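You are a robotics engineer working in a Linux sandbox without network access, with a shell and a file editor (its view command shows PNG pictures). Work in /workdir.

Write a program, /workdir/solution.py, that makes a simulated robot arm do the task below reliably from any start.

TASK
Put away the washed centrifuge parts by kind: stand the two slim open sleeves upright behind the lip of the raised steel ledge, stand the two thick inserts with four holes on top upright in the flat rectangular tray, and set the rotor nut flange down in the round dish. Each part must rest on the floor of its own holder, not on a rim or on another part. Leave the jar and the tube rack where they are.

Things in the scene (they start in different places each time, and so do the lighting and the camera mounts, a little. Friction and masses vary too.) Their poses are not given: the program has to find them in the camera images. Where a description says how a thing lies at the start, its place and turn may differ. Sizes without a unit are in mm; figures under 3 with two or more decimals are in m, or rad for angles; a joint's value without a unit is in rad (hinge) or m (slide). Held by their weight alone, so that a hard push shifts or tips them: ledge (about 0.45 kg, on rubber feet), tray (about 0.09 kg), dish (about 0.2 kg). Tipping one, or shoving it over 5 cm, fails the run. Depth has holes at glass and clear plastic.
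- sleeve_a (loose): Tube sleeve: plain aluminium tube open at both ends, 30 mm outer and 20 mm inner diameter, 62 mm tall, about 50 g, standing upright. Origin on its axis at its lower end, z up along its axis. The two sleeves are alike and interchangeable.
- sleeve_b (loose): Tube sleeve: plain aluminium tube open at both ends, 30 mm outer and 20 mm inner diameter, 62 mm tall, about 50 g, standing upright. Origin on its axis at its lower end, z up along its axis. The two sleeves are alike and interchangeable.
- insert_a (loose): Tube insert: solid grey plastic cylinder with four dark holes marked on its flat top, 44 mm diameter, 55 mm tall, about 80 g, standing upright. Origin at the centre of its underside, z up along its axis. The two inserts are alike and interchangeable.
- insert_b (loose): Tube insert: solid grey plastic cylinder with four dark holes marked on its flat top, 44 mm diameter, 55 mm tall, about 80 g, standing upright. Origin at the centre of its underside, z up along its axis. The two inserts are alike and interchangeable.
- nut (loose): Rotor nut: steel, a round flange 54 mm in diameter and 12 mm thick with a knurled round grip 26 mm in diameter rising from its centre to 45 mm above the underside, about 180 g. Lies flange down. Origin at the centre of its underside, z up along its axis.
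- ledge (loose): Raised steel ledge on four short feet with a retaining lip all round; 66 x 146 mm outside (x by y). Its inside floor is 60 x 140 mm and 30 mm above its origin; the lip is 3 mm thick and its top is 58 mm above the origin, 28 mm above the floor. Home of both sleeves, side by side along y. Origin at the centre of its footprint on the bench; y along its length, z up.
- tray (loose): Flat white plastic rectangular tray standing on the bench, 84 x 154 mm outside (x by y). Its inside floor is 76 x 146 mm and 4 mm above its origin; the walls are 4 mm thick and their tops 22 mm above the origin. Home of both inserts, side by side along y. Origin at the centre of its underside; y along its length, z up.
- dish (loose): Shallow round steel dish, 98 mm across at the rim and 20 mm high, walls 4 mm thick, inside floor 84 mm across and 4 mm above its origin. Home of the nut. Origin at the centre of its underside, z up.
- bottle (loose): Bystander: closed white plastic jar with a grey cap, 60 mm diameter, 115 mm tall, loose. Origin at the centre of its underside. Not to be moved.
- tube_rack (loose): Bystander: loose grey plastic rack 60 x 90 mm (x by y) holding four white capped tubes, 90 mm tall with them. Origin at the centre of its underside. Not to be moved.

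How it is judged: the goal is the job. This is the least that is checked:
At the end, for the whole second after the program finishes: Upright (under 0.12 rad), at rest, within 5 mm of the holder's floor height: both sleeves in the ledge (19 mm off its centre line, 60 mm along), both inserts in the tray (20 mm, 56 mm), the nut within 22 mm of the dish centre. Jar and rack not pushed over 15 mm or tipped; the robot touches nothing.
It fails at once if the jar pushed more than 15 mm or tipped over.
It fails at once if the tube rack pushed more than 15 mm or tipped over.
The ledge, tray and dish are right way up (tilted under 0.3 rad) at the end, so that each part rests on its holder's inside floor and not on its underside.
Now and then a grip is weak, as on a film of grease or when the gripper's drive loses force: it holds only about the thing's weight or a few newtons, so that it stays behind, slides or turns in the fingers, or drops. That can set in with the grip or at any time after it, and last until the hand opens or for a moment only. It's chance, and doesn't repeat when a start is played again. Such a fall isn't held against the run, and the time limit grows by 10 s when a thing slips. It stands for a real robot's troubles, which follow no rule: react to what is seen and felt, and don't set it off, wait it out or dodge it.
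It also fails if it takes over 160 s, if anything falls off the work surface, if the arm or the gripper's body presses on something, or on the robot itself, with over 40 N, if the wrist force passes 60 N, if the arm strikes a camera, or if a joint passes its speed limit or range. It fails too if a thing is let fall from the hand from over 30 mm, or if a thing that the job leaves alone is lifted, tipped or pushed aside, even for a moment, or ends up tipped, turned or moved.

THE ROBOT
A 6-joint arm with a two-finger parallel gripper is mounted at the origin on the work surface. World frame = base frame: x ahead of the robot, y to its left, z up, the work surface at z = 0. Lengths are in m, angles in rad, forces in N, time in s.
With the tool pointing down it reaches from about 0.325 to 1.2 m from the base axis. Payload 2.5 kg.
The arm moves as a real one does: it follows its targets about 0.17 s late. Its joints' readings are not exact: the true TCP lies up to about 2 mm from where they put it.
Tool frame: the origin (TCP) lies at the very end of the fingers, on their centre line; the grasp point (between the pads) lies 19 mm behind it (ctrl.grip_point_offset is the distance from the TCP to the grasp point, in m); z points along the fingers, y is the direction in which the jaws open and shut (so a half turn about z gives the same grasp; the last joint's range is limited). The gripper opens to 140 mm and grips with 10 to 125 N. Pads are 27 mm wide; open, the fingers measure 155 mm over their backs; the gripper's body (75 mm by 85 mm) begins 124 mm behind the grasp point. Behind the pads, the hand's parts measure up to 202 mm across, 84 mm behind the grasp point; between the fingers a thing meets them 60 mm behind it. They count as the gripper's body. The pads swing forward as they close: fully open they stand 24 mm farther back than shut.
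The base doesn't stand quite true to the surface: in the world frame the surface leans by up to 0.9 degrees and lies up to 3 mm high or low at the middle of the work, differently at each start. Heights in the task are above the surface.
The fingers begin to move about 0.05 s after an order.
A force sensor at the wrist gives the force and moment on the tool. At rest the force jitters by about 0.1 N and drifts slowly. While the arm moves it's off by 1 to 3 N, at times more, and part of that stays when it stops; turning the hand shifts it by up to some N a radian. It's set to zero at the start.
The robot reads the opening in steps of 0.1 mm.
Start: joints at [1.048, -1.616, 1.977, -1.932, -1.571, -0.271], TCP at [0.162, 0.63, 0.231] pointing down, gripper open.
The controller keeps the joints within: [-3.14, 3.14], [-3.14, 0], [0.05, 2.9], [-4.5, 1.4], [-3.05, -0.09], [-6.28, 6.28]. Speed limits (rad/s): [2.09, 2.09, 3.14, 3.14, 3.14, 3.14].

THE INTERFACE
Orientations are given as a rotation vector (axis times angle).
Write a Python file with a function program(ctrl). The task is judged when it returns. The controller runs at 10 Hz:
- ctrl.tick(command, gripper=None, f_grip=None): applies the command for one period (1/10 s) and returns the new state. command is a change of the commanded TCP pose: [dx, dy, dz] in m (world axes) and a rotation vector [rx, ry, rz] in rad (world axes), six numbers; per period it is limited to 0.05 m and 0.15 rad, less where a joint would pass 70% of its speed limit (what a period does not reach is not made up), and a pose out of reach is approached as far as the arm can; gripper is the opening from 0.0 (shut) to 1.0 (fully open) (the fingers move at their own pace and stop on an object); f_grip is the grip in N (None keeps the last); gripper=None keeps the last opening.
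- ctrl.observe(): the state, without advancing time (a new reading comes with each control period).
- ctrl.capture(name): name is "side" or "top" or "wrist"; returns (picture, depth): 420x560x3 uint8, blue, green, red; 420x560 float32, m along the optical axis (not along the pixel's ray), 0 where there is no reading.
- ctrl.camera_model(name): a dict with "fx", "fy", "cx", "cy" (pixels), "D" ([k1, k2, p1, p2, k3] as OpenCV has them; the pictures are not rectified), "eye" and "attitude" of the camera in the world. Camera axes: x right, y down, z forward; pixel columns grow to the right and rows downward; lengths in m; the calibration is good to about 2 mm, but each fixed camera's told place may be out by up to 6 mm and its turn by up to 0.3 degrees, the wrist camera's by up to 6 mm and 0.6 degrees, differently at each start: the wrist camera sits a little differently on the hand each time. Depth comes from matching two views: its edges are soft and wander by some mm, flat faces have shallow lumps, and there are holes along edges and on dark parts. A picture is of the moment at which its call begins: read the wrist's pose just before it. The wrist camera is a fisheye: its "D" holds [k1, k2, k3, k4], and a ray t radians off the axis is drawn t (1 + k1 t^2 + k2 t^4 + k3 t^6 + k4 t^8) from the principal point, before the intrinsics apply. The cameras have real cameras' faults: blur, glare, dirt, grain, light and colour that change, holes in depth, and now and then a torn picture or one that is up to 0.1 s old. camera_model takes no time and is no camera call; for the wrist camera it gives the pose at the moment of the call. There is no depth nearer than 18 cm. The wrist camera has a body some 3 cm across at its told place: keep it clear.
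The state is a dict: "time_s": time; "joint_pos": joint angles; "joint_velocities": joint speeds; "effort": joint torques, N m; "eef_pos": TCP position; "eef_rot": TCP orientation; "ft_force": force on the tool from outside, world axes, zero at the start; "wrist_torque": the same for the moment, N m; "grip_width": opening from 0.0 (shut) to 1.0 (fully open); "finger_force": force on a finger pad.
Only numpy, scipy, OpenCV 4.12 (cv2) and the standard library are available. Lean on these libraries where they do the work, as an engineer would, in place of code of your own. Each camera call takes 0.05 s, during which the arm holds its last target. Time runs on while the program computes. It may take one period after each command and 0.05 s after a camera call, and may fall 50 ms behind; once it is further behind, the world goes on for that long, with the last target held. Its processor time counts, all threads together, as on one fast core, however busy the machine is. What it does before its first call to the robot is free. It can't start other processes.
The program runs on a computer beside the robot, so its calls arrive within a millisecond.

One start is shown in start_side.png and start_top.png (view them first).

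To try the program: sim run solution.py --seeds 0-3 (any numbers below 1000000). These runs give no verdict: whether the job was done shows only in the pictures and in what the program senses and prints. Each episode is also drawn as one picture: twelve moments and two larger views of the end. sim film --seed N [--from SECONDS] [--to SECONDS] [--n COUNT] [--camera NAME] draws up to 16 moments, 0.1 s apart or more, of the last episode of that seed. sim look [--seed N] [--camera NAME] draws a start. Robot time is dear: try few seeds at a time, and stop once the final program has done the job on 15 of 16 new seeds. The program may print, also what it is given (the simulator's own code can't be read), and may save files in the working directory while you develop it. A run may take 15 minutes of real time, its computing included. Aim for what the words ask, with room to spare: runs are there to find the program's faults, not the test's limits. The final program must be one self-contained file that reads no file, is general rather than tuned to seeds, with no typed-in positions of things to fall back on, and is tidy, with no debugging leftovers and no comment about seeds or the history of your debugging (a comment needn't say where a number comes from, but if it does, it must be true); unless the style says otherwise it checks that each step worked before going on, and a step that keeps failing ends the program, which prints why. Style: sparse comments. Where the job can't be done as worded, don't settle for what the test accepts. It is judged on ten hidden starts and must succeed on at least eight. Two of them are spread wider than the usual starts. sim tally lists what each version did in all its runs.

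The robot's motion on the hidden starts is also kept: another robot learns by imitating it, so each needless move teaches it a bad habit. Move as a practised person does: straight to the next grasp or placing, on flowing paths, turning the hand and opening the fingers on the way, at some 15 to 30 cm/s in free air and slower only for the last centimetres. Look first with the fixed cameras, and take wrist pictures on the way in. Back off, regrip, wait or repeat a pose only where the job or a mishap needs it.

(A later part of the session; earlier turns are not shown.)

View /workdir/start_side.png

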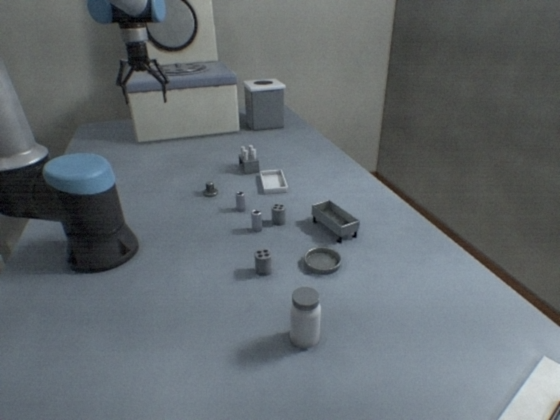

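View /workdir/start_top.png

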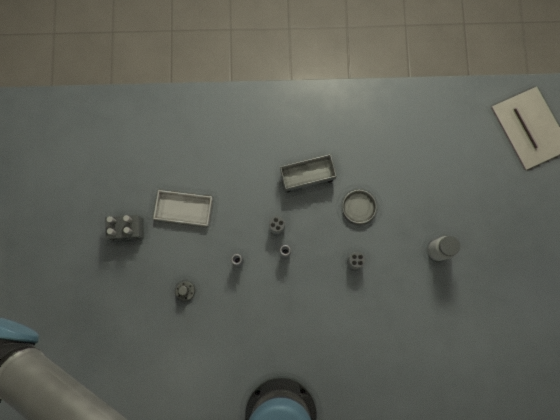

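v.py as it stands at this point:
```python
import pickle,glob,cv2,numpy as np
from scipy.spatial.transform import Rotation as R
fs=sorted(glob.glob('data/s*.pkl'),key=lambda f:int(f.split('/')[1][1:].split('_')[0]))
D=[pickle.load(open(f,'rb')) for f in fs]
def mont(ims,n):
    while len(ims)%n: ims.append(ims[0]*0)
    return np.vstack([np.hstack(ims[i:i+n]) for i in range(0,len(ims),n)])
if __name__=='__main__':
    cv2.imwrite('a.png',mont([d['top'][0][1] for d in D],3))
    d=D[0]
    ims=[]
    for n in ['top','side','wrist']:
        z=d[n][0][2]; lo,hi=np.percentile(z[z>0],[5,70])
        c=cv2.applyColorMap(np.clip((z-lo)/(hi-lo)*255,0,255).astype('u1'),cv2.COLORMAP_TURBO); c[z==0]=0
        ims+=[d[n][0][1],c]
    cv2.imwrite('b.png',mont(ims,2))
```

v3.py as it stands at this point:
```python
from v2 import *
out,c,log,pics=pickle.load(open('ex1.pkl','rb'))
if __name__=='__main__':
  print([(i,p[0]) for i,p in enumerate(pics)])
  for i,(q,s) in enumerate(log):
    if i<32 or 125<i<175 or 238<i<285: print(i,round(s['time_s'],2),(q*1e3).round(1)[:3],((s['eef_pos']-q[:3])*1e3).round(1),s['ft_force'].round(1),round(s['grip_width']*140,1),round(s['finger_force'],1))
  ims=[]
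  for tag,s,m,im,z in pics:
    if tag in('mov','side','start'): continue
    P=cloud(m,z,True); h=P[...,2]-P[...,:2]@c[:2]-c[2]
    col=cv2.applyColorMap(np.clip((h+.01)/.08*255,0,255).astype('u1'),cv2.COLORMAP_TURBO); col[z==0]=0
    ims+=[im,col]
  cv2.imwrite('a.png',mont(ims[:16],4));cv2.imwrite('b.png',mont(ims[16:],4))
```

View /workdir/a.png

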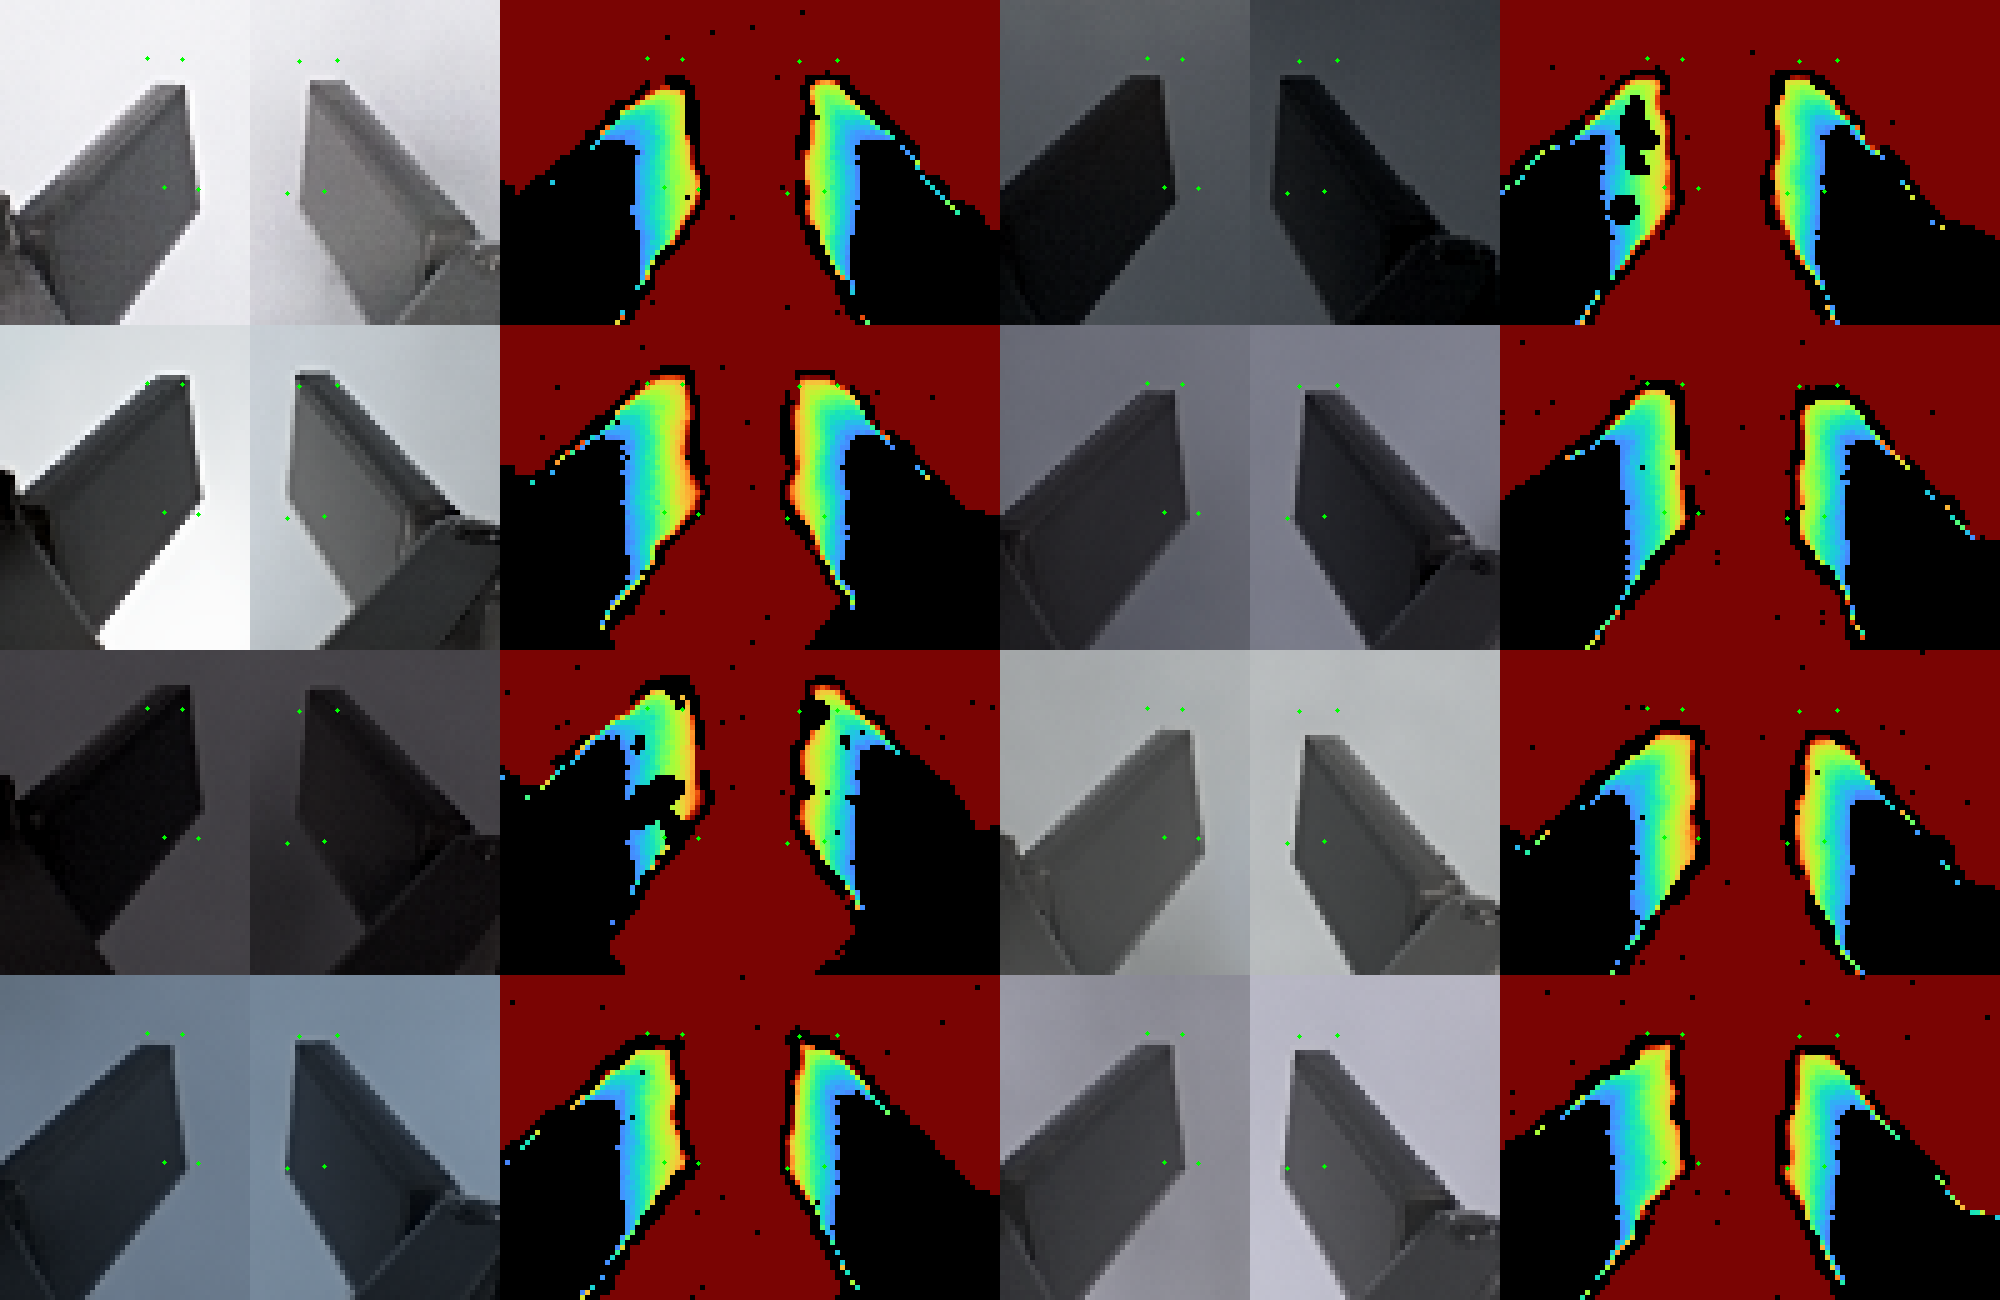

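```bash
cd /workdir; cat > p1.py <<'E'
"""Put the washed centrifuge parts away: sleeves on the ledge, inserts in the tray, nut in the dish.

Things are mapped as (x, y, height above the bench). A hand pose is (x, y, z, yaw, pitch) in
the world, with the jaw axis always level.
"""
from collections import namedtuple
from itertools import permutations, product

import cv2
import numpy as np
from scipy.ndimage import map_coordinates
from scipy.optimize import least_squares, minimize
from scipy.signal import lfilter
from scipy.spatial.transform import Rotation

cv2.setNumThreads(1)

# half: radius, or half sides. blocks: the cross-section, as (depth inside the outline from, to, z from, to).
Shape = namedtuple("Shape", "half top blocks")
SHAPES = {
    "sleeve": Shape((.015,), .062, [(0, .005, 0, .062)]),
    "insert": Shape((.022,), .055, [(0, 1, 0, .055)]),
    "nut": Shape((.027,), .045, [(0, 1, 0, .012), (.014, 1, 0, .045)]),
    "ledge": Shape((.033, .073), .058, [(0, .003, .026, .058), (0, 1, .026, .030)]),
    "tray": Shape((.042, .077), .022, [(0, .004, 0, .022), (0, 1, 0, .004)]),
    "dish": Shape((.049,), .020, [(.001, .006, 0, .020), (.003, 1, 0, .004)]),
    "jar": Shape((.030,), .115, [(0, 1, 0, .115)]),
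    "rack": Shape((.030, .045), .090, [(0, 1, 0, .055), (.010, 1, 0, .090)]),
}
# width: diameter where gripped. tip: height of the fingertips on the standing part.
Part = namedtuple("Part", "home width tip")
PARTS = {"sleeve": Part("ledge", .030, .024), "insert": Part("tray", .044, .021), "nut": Part("dish", .026, .017)}
# slots: places along the holder's length. room: how far off its centre a part may stand.
Holder = namedtuple("Holder", "floor slots room")
HOLDERS = {"ledge": Holder(.030, (-.030, .030), (.017, .057)),
           "tray": Holder(.004, (-.034, .034), (.018, .053)),
           "dish": Holder(.004, (0.,), (.017, .017))}

UP = np.array([0., 0., 1.])
STROKE = .140
PAD_HALF, PAD_THICK, PAD_LENGTH, PAD_SWING = .0135, .0075, .065, .024


class Failure(Exception):
    pass


# ---------------------------------------------------------------- geometry

def turn_z(angle):
    c, s = np.cos(angle), np.sin(angle)
    return np.array([[c, -s, 0], [s, c, 0], [0, 0, 1]])


def turn_y(angle):
    c, s = np.cos(angle), np.sin(angle)
    return np.array([[c, 0, s], [0, 1, 0], [-s, 0, c]])


def hand_rot(yaw, pitch):
    """A positive pitch leans the hand towards its camera side."""
    return turn_z(yaw) @ turn_y(pitch) * [1, -1, -1]


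def axis_rot(axis):
    return turn_z(np.arctan2(axis[1], axis[0])) @ turn_y(np.arctan2(np.hypot(*axis[:2]), axis[2]))


def box_distance(a, b):
    return np.hypot(np.maximum(a, 0), np.maximum(b, 0)) + np.minimum(np.maximum(a, b), 0)


def outline_distance(kind, x, y):
    half = SHAPES[kind].half
    if len(half) == 1:
        return np.hypot(x, y) - half[0]
    return box_distance(abs(x) - half[0], abs(y) - half[1])


def solid_distance(kind, local):
    inside, z = -outline_distance(kind, local[..., 0], local[..., 1]), local[..., 2]
    return np.min([box_distance(np.maximum(d0 - inside, inside - d1), np.maximum(z0 - z, z - z1))
                   for d0, d1, z0, z1 in SHAPES[kind].blocks], axis=0)


class Thing:
    def __init__(self, kind, pos, rot):
        self.kind, self.shape = kind, SHAPES[kind]
        self.pos, self.rot = np.array(pos, float), rot
        self.rough = self.pos.copy()
        self.sightings = []

    @property
    def yaw(self):
        return np.arctan2(self.rot[1, 0], self.rot[0, 0])

    @property
    def tilt(self):
        return np.arccos(np.clip(self.rot[2, 2], -1, 1))

    @property
    def centre(self):
        return self.pos + self.rot[:, 2] * self.shape.top / 2

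    def local(self, points):
        return (points - self.pos) @ self.rot

    def distance(self, points):
        return solid_distance(self.kind, self.local(points))

    def hull(self):
        """Points round the edges of a round thing."""
        angle = np.linspace(0, 2 * np.pi, 12, endpoint=False)
        rings = [np.c_[(self.shape.half[0] - d0) * np.c_[np.cos(angle), np.sin(angle)], np.full(12, z)]
                 for d0, _, z0, z1 in self.shape.blocks for z in (z0, z1)]
        return np.vstack(rings) @ self.rot.T + self.pos


def thin(points, count):
    return points[::max(1, len(points) // count)]


def fit_plane(points, tolerances):
    """z = plane @ (x, y, 1) through the points that lie near z = 0."""
    rows = np.c_[points[:, :2], np.ones(len(points))]
    plane = np.array([0, 0, np.median(points[:, 2])])
    for tolerance in tolerances:
        near = abs(points[:, 2] - rows @ plane) < tolerance
        plane = np.linalg.lstsq(rows[near], points[near, 2], rcond=None)[0]
    return plane


def fit_pose(kind, points, pose_of, start, scale):
    """Fit a shape to points. Returns the parameters and the share of points that lie on it."""
    def residuals(params):
        pos, rot = pose_of(params)
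        local = (points - pos) @ rot
        gaps = solid_distance(kind, local)
        if kind not in PARTS:
            return gaps
        # Side walls say nothing about the place along the axis; the last points seen do.
        end = np.partition(local[:, 2], -last)[-last]
        return np.r_[gaps, np.full(len(gaps) // 8, end - SHAPES[kind].top)]

    last = 1 + len(points) // 25
    result = least_squares(residuals, start, x_scale=scale, loss="soft_l1", f_scale=.001, max_nfev=14, xtol=1e-4,
                           ftol=1e-3)
    return result.x, np.mean(abs(result.fun[:len(points)]) < .003)


# ---------------------------------------------------------------- cameras

def intrinsics(model):
    return np.array([[model["fx"], 0, model["cx"]], [0, model["fy"], model["cy"]], [0, 0, 1]])


def pixel_rays(model, fisheye):
    pixels = np.dstack(np.meshgrid(np.arange(560.), np.arange(420.))).reshape(-1, 1, 2)
    undistort = cv2.fisheye.undistortPoints if fisheye else cv2.undistortPoints
    flat = undistort(pixels, intrinsics(model), np.asarray(model["D"], float)).reshape(420, 560, 2)
    return np.dstack([flat, np.ones((420, 560))]).astype(np.float32)


def transform(points, rot, shift):
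    return cv2.transform(points, np.c_[rot, shift])


CELL = .0025
GRID = np.dstack(np.meshgrid(np.arange(.2, .95, CELL), np.arange(-.7, .7, CELL), indexing="ij"))


def template(kind, yaw):
    """The blurred height picture of a thing as the overhead camera gives it, and its support."""
    shape = SHAPES[kind]
    n = int((np.linalg.norm(shape.half) + .012) / CELL) + 1
    line = (np.arange(6 * n + 3) - 3 * n - 1) * CELL / 3
    local = np.dstack(np.meshgrid(line, line, indexing="ij")) @ turn_z(yaw)[:2, :2]
    inside = -outline_distance(kind, local[..., 0], local[..., 1])
    height = np.max([z1 * ((inside > d0) & (inside < d1)) for d0, d1, _, z1 in shape.blocks], axis=0)
    if kind == "sleeve":
        height[inside > .005] = .025
    if kind == "rack":
        height = np.minimum(height, .065)
    height = cv2.resize(height.astype(np.float32), (2 * n + 1,) * 2, interpolation=cv2.INTER_AREA)
    return cv2.GaussianBlur(height, (0, 0), .0035 / CELL), (inside[1::3, 1::3] > -.012).astype(np.float32)


class Overhead:
    """The first map, from the fixed camera above the bench."""

    def __init__(self, ctrl):
        self.model = ctrl.camera_model("top")
        self.rot = Rotation.from_rotvec(self.model["attitude"]).as_matrix()
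        shots = [ctrl.capture("top") for _ in range(3)]
        self.grey = np.median([cv2.cvtColor(picture, cv2.COLOR_BGR2GRAY) for picture, _ in shots], axis=0)
        depths = np.array([depth for _, depth in shots])
        count = (depths > 0).sum(0).astype(np.float32)
        depth = depths.sum(0) / np.maximum(count, 1)
        filled = cv2.blur(depths.sum(0), (5, 5)) / np.maximum(cv2.blur(count, (5, 5)), 1e-3)
        depth = np.where(count > 0, depth, filled)
        self.points = transform(pixel_rays(self.model, False) * depth[..., None], self.rot, self.model["eye"])
        x, y, z = self.points.transpose(2, 0, 1)
        on_bench = (x > .2) & (x < .9) & (abs(y) < .7) & (abs(z) < .04)
        self.plane = fit_plane(thin(self.points[on_bench], 8000), (.03, .012, .007, .007))
        self.height = (z - self.plane[0] * x - self.plane[1] * y - self.plane[2]).astype(np.float32)
        self.erase((self.height > .15) | (self.height < -.03), 9)

    def erase(self, mask, size):
        self.height[cv2.dilate(mask.astype(np.uint8), np.ones((size, size))) > 0] = 0

    def sample(self, image, xy, height):
        points = np.dstack([xy, xy @ self.plane[:2] + self.plane[2] + height]).astype(np.float32)
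        ray = transform(points, self.rot.T, -self.rot.T @ self.model["eye"])
        pixels = cv2.perspectiveTransform(ray[..., :2] / ray[..., 2:], intrinsics(self.model))
        return cv2.remap(image, pixels, None, cv2.INTER_LINEAR)

    def match(self, kind, heights, yaw):
        model, support = template(kind, yaw)
        if kind in ("tray", "dish"):
            model = (model - model[support > 0].mean()) * support
            score = cv2.matchTemplate(heights, model, cv2.TM_CCORR)
        else:
            score = 2 * cv2.matchTemplate(heights, model, cv2.TM_CCORR) - cv2.matchTemplate(
                heights ** 2, support, cv2.TM_CCORR)
        cell = np.unravel_index(score.argmax(), score.shape)
        return score[cell] / (model ** 2).sum(), np.add(cell, len(model) // 2), yaw

    def find(self, kind):
        """The best match for a kind; it is then erased from the height picture."""
        shape = SHAPES[kind]
        heights = self.sample(self.height, GRID, .8 * shape.top)
        yaws = np.radians(np.arange(-90, 90, 10)) if len(shape.half) == 2 else [0.]
        score, cell, yaw = max((self.match(kind, heights, yaw) for yaw in yaws), key=lambda found: found[0])
        if len(shape.half) == 2:
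            corner = np.maximum(cell - 48, 0)
            window = heights[corner[0]:corner[0] + 97, corner[1]:corner[1] + 97]
            score, cell, yaw = max((self.match(kind, window, yaw + step) for step in np.radians(np.arange(-6, 7, 3))),
                                   key=lambda found: found[0])
            cell = cell + corner
        if score < .4:
            raise Failure(f"the overhead camera shows no {kind}")
        thing = Thing(kind, [*GRID[tuple(cell)], 0], turn_z(yaw))
        local = transform(self.points, thing.rot.T, -thing.rot.T @ thing.pos)
        self.erase(outline_distance(kind, local[..., 0], local[..., 1]) < .006, 5)
        return thing

    def things(self):
        found = [self.find(kind) for kind in ("jar", "ledge", "rack", "insert", "insert")]
        # Sleeves and nut are alike at this range: the nut is the one with a skirt and no dip on top.
        before = self.height.copy()
        slim = [self.find("sleeve") for _ in range(3)]
        angle = np.linspace(0, 2 * np.pi, 24, endpoint=False)
        rings = np.array([.003, .011, .022])[:, None, None] * np.c_[np.cos(angle), np.sin(angle)]
        profiles = np.array([self.sample(before, rings + t.pos[:2], .045).mean(1) for t in slim])
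        self.dbg = profiles
        nut = slim.pop(np.argmax(profiles @ [1, -1, .5]))
        self.erase(np.linalg.norm(self.points[..., :2] - nut.pos[:2], axis=2) < .033, 3)
        return found + slim + [Thing("nut", nut.pos, nut.rot), self.find("tray"), self.find("dish")]


class WristCamera:
    def __init__(self, ctrl):
        self.ctrl = ctrl
        model, state = ctrl.camera_model("wrist"), ctrl.observe()
        hand = Rotation.from_rotvec(state["eef_rot"]).as_matrix()
        self.matrix, self.distortion = intrinsics(model), np.asarray(model["D"], float)
        self.rot = hand.T @ Rotation.from_rotvec(model["attitude"]).as_matrix()
        self.eye = hand.T @ (model["eye"] - state["eef_pos"])
        self.rays = pixel_rays(model, True)
        self.usable = np.linalg.norm(self.rays[..., :2], axis=2) < np.tan(1.15)
        self.rays[~self.usable] = 0
        self.calibrate()

    def project(self, in_hand):
        rays = ((in_hand - self.eye) @ self.rot).reshape(1, -1, 3)
        return cv2.fisheye.projectPoints(rays, np.zeros(3), np.zeros(3), self.matrix, self.distortion)[0][0]

    def calibrate(self):
        """Correct the camera's place on the hand from the dark outline of the open pads."""
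        grey = np.median([cv2.cvtColor(self.ctrl.capture("wrist")[0], cv2.COLOR_BGR2GRAY) for _ in range(3)], axis=0)
        inner, outer, tip = STROKE / 2, STROKE / 2 + PAD_THICK, -PAD_SWING
        corners = np.array([[PAD_HALF, outer, tip - .03], [PAD_HALF, outer, tip], [PAD_HALF, inner, tip],
                            [-PAD_HALF, inner, tip], [-PAD_HALF, inner, tip - .02]])
        edges = np.array([np.linspace(a, b, 10)[1:-1] for a, b in zip(corners, corners[1:])])
        edges = np.concatenate([edges, edges[:, ::-1] * [1, -1, 1]])
        pixels = self.project(edges).reshape(8, 8, 2)
        along = pixels[:, -1] - pixels[:, 0]
        normals = np.repeat(along[:, ::-1] * [-1, 1] / np.linalg.norm(along, axis=1)[:, None], 8, axis=0)

        def mismatch(shift, image):
            pixels = self.project(edges + shift / 1000)
            light, dark = (map_coordinates(image, (pixels + side * normals).T[::-1], order=1) for side in (1, -1))
            return np.mean(dark - light)

        coarse, fine = (cv2.GaussianBlur(grey, (0, 0), sigma) for sigma in (2., .7))
        shift = min((np.array([x, y, 0.]) for x, y in product(range(-9, 10, 3), repeat=2)),
                    key=lambda s: mismatch(s, coarse))
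        for image in (coarse, fine):
            shift = minimize(mismatch, shift, args=(image,), method="Nelder-Mead", bounds=[(-12, 12)] * 3,
                             options={"initial_simplex": shift + 1.5 * np.eye(4, 3), "xatol": .1, "fatol": .1}).x
        self.eye = self.eye - shift / 1000
        self.dbg = shift


class View:
    """One wrist picture, as points in the hand's frame and above the bench."""

    def __init__(self, camera):
        state = camera.ctrl.observe()
        self.camera = camera
        self.picture, self.depth = camera.ctrl.capture("wrist")
        self.pos, self.rot = state["eef_pos"], Rotation.from_rotvec(state["eef_rot"]).as_matrix()
        in_hand = transform(camera.rays * self.depth[..., None], camera.rot, camera.eye)
        points = transform(in_hand, self.rot, self.pos)
        valid = (self.depth > 0) & camera.usable
        sparse = points[::6, ::6][valid[::6, ::6]]
        sparse = sparse[(np.linalg.norm(sparse[:, :2] - self.pos[:2], axis=1) < .3) & (abs(sparse[:, 2]) < .04)]
        self.ok = len(sparse) > 300
        self.plane = fit_plane(sparse, (.015, .005, .0025)) if self.ok else np.zeros(3)
        points[..., 2] -= self.plane[0] * points[..., 0] + self.plane[1] * points[..., 1] + self.plane[2]
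        self.level = self.plane @ [*self.pos[:2], 1]
        self.eye = self.pos + self.rot @ camera.eye - UP * self.level
        raised = valid & (points[..., 2] > .008)
        points, in_hand = points[raised], in_hand[raised]
        x, y, z = abs(in_hand[:, 0]), abs(in_hand[:, 1]) - state["grip_width"] * STROKE / 2, in_hand[:, 2]
        finger = (x < PAD_HALF + .012) & (y > -.004) & (y < np.where(z > -.03, PAD_THICK + .006, .04)) & (z < .008)
        self.points, self.in_hand = points[~finger], in_hand[~finger]
E
cat > t1.py <<'E'
from p1 import *
import p1,time
from v import D
class Fake:
    def __init__(s,d): s.d=d; s.i=0
    def observe(s): return s.d['s']
    def camera_model(s,n): return s.d[n][0][0]
    def capture(s,n): s.i+=1; return s.d[n][s.i%len(s.d[n])][1:]
if __name__=='__main__':
  for d in D:
    t=time.process_time(); o=Overhead(Fake(d)); th=o.things(); t1=time.process_time(); w=WristCamera(Fake(d)); t2=time.process_time(); v=View(w); t3=time.process_time()
    print(np.round([t1-t,t2-t1,t3-t2],3),w.dbg.round(1),np.sort(o.dbg@[1,-1,.5]*1e3).round(1),(o.dbg*1e3).round().tolist(), round((v.level-o.plane@[*v.pos[:2],1])*1e3,1))
  from v3 import pics
  w=WristCamera(Fake(D[0])); o=Overhead(Fake(D[0])); th=o.things()
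  for i,(tag,s,m,im,z) in enumerate(pics):
    if tag=='side': continue
    w.ctrl=Fake({'s':s,'wrist':[(m,im,z)]}); v=View(w); line=''
    for t in th:
        if t.kind in('jar','rack') or np.linalg.norm(t.pos[:2]-v.eye[:2])>.35: line+=' '*(0 if t.kind in('jar','rack') else 22); continue
        P=v.points[(np.linalg.norm(v.points[:,:2]-t.pos[:2],axis=1)<.11)&(v.points[:,2]<t.shape.top+.01)&(v.points[:,2]>t.shape.top*.45)]
        dd=t.distance(P); P=P[(dd<.018)&(dd<=np.min([u.distance(P) for u in th],0))]
        if len(P)<30: line+=' '*22; continue
        t0=time.process_time()
        p,sc=fit_pose(t.kind,thin(P,200),lambda p:(np.r_[p[:2],0] if t.kind not in PARTS else p,turn_z(p[2]) if t.kind not in PARTS else np.eye(3)),[*t.pos[:2],t.yaw],[.001,.001,.02 if t.kind not in PARTS else .001])
        line+='%s%5.1f%5.1f%5.1f %.2f|'%(t.kind[0],*(p[:2]-t.pos[:2])*1e3,(p[2]*1e3 if t.kind in PARTS else np.degrees(p[2]-t.yaw) if t.kind!='dish' else 0),sc)
    print('%2d %5s %4.1f'%(i,tag,(v.level-o.plane@[*v.pos[:2],1])*1e3),line)
  print(time.process_time()-t0)
E
OPENBLAS_NUM_THREADS=1 python3 t1.py
```

```text
[0.817 0.079 0.011] [-3.5  1.2 -3.2] [-8.  -6.5 14.3] [[29.0, 42.0, 10.0], [25.0, 36.0, 9.0], [44.0, 37.0, 14.0]] -0.2
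[0.719 0.06  0.012] [-2.6 -4.1 -2.2] [-9.9 -8.8 15.1] [[21.0, 33.0, 7.0], [20.0, 34.0, 8.0], [43.0, 34.0, 12.0]] -1.8
[0.739 0.063 0.012] [0.9 0.1 2.7] [-9.3 -3.6 18.2] [[24.0, 37.0, 7.0], [29.0, 38.0, 10.0], [48.0, 37.0, 14.0]] 7.5
[0.739 0.065 0.011] [ 0.1 -0.1 -4. ] [-10.   -6.2  19.2] [[21.0, 34.0, 5.0], [27.0, 36.0, 7.0], [46.0, 33.0, 13.0]] -4.8
[0.614 0.059 0.011] [4.  1.2 1.4] [-9.   0.1 15.8] [[31.0, 35.0, 7.0], [41.0, 29.0, 8.0], [21.0, 36.0, 11.0]] 5.5
[0.693 0.063 0.013] [-4.6  1.  -0.1] [-11.7  -9.4  17.9] [[25.0, 38.0, 8.0], [17.0, 33.0, 8.0], [45.0, 32.0, 11.0]] -3.1
[0.68  0.061 0.011] [-0.7 -1.3 -2.9] [-8.4 -7.5 14.2] [[42.0, 34.0, 12.0], [23.0, 37.0, 10.0], [29.0, 42.0, 10.0]] 3.8
[0.652 0.063 0.011] [-1.8 -1.9 -2.4] [-12.6  -4.9  17.3] [[15.0, 31.0, 6.0], [30.0, 39.0, 9.0], [43.0, 31.0, 10.0]] -4.8
[0.633 0.06  0.01 ] [-0.6  1.6 -6. ] [-11.6 -11.3  15.1] [[20.0, 33.0, 5.0], [20.0, 35.0, 7.0], [40.0, 30.0, 9.0]] -6.2
[0.632 0.058 0.01 ] [ 0.1  2.3 -2.1] [-9.8 -7.1 14.1] [[23.0, 35.0, 3.0], [26.0, 36.0, 6.0], [39.0, 30.0, 10.0]] 5.2
[0.627 0.049 0.009] [-3.5 -4.1  1.4] [-10.4  -2.6  17.6] [[21.0, 36.0, 8.0], [34.0, 41.0, 8.0], [45.0, 33.0, 11.0]] 0.7
[0.77  0.063 0.013] [-4.8  2.3  0.8] [-7.4 -5.6 16.6] [[26.0, 35.0, 6.0], [47.0, 37.0, 13.0], [20.0, 33.0, 10.0]] -3.4
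 0 start -0.2                                                                                                                                                                                 
 1   mov -0.3                                                                                                                                                                                 
 2   mov -0.4                                                                                                                                                                                 
 3   mov -0.2                                             i-12.4 -3.1  0.3 0.95|s -7.9 -1.0 -1.4 0.95|                                            t -9.0 -5.2  1.4 0.88|                      
 4   mov  0.1                                             i-10.2 -2.9  0.0 0.96|s -1.2 -0.9 -1.1 0.90|                      n-11.3 -1.5 -0.0 0.92|t -7.6 -3.1  1.8 0.99|d-12.2 -3.6  0.0 0.94|
 5   mov  0.3                       i-10.7 -1.7  0.3 0.93|i-11.0 -0.5  0.2 0.99|s -3.9 -2.4 -1.5 0.90|s -9.3 -2.6 -1.7 0.92|n-10.2 -1.9 -0.3 0.94|t -6.6 -1.8  1.3 0.97|d-11.5 -2.2  0.0 0.99|
 6   ins  0.3                       i-11.6 -0.8  0.7 0.93|i-10.6 -0.4  0.2 0.98|s -1.7  1.4 -1.5 0.90|s -7.0 -2.3 -1.6 0.85|n-10.5 -0.4 -0.0 0.93|t -6.9 -1.9  1.9 1.00|d-11.0 -3.0  0.0 0.98|
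 7   ins  0.3                       i-10.3 -2.0  0.5 0.98|i-10.6 -1.3  0.2 1.00|s -0.8  0.4 -0.4 0.91|s -9.7 -1.2 -1.2 0.93|n-10.3 -2.9 -0.2 0.93|t -6.6 -2.3  2.0 0.96|d-11.0 -3.6  0.0 0.97|
 9   ins  0.3                                             i-10.6 -3.1  0.2 0.99|s -1.6 -0.7 -0.6 0.91|                      n-10.3 -3.2  0.2 0.86|t-10.4 -3.3  2.2 0.89|d-11.2 -3.5  0.0 0.90|
11   ins  0.3                       i-10.2 -1.1 -8.1 1.00|i -9.8 -1.2  0.3 0.99|s -1.9 -4.3 -3.5 0.95|s -9.0 -1.7 -0.9 0.92|n -8.9 -2.6 -0.3 0.96|t -2.8 -5.1  4.1 0.60|d -9.8 -3.2  0.0 0.95|
12   mov  0.3                       i-11.2 -1.2  0.4 0.99|i -8.8 -0.7  0.2 0.97|                      s -9.1 -2.2 -1.1 0.92|n -8.7 -2.3  0.1 0.97|t -1.9 -2.7  1.2 0.67|d -9.7 -3.0  0.0 0.98|
13   mov  0.4 l -3.6  3.4  2.7 0.95|i-10.3 -1.1  0.3 0.98|i -8.8 -0.1  0.2 0.96|                      s -7.6 -1.2 -0.5 0.94|n -7.7 -2.3 -0.1 0.98|                      d-10.2 -1.4  0.0 0.98|
14   mov  0.6 l -8.1  3.0 -1.4 0.97|i-10.3 -0.7  0.5 0.98|                                            s -2.9  1.1 -0.5 0.89|n -8.9 -0.3 -0.1 0.97|                      d -9.6 -0.9  0.0 0.98|
15   mov  0.8 l -8.0  5.0 -1.6 0.96|i -6.6 -1.9  2.5 0.88|                                            s -2.1  0.8 -0.6 0.91|n -8.7 -0.3  0.1 0.91|                      d -9.5 -0.1  0.0 0.97|
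16   sle  0.9 l -7.8  5.4 -1.5 0.95|i -8.1 -0.8  0.7 0.95|                                            s -2.3  0.1 -0.7 0.90|n -8.6  0.3  0.0 0.94|                      d-10.2 -0.0  0.0 0.96|
17   sle  1.0 l -8.0  2.3 -1.5 0.94|i  8.0  0.8  4.1 0.37|                                            s -1.8 -1.6  0.1 0.92|n -7.8 -1.5  0.5 0.91|                      d -9.9 -1.2  0.0 0.93|
18  held  0.9 l -7.7  2.1 -1.1 0.97|i -5.9  1.8  3.6 0.85|                                            s -1.5 -0.0  0.1 0.92|n -8.3 -1.2  0.4 0.92|                      d -9.6 -0.9  0.0 0.95|
19  held  0.9 l -8.5  1.9 -1.5 0.95|                                                                                        n -8.5  0.7 -0.0 0.97|                      d -9.9 -0.2  0.0 0.97|
20   mov  0.9 l -8.4  3.1 -1.5 0.98|i -9.1  4.9  0.7 0.85|i -8.6  1.7  0.1 0.95|                                            n -7.7 -2.3  5.0 0.70|                      d-10.2  0.4  0.0 0.98|
21   mov  0.8                                                                                                               n  8.2  5.1 10.1 0.41|                      d-11.9 -0.1  0.0 1.00|
22   mov  1.0                                             i -6.7 -1.8  0.8 0.74|                                                                  t -6.7  0.1  1.8 0.88|d-11.6 -1.0  0.0 0.93|
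23  dish  1.0                                             i -7.5 -0.5  1.2 0.77|                                                                  t -6.7  0.5  1.7 0.93|d-12.3 -0.8  0.0 0.91|
24   mov  0.9                                                                                                               n-10.3 -0.4 -0.2 0.93|t -7.4 -0.8  1.9 0.94|d-12.5 -1.0  0.0 0.99|
25   mov  0.6                                             i-11.4  7.0  0.5 0.87|                                            n-12.9  5.3 -0.3 0.93|t -9.9  5.8  1.5 0.96|d-14.4  4.9  0.0 0.96|
26   mov  0.6                                             i-11.3  1.7  0.3 0.94|s -3.6 -1.0 -1.1 0.87|                                            t -8.6 -1.7  1.3 0.92|d-13.0 -2.5  0.0 0.96|
27  tray  0.6                                             i-11.5  0.5  0.4 0.96|s -2.0  1.1 -1.9 0.91|                                            t -9.1 -1.4  1.9 0.95|d-13.1 -2.5  0.0 0.94|
28   mov  0.5                                             i -6.4  2.5  5.7 0.67|                                            n-10.0 -0.1  0.0 0.93|t -8.1 -1.5  1.6 0.96|d-12.8 -2.1  0.0 0.97|
29   mov  0.9 l -8.0  4.0 -1.4 0.94|i -8.3  2.2  7.7 0.65|                                                                  n -8.3 -0.4  1.2 0.91|                      d-10.7  0.1  0.0 0.97|
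30   mov  1.4 l -6.4  3.0 -1.4 0.95|                                                                                        n -6.3 -0.1 -0.4 0.92|                                            
31 ledge  1.4 l -5.9  3.9 -0.8 0.95|                                                                                        n -6.4  0.1  0.1 0.91|                                            
32 ledge  1.4 l -5.3  2.9 -0.2 0.91|                                                                                        n -6.2 -1.0  0.1 0.94|                                            
33 ledge  1.1 l -6.1  3.0 -1.5 0.89|                                                                                        n -6.1  0.8  0.0 0.95|                                            
34 ledge  1.4 l -3.8  3.4 -0.9 0.89|                                                                                        n -6.4  0.1 -0.3 0.92|                                            
35   nut  0.7 l -6.8  3.0 -0.6 0.84|i -9.8  0.8  0.7 0.92|i -8.1  1.3  0.2 0.97|                                            n -8.6 -0.1  0.3 0.94|                      d-10.4  0.2  0.0 0.98|
0.004385865999999794
```

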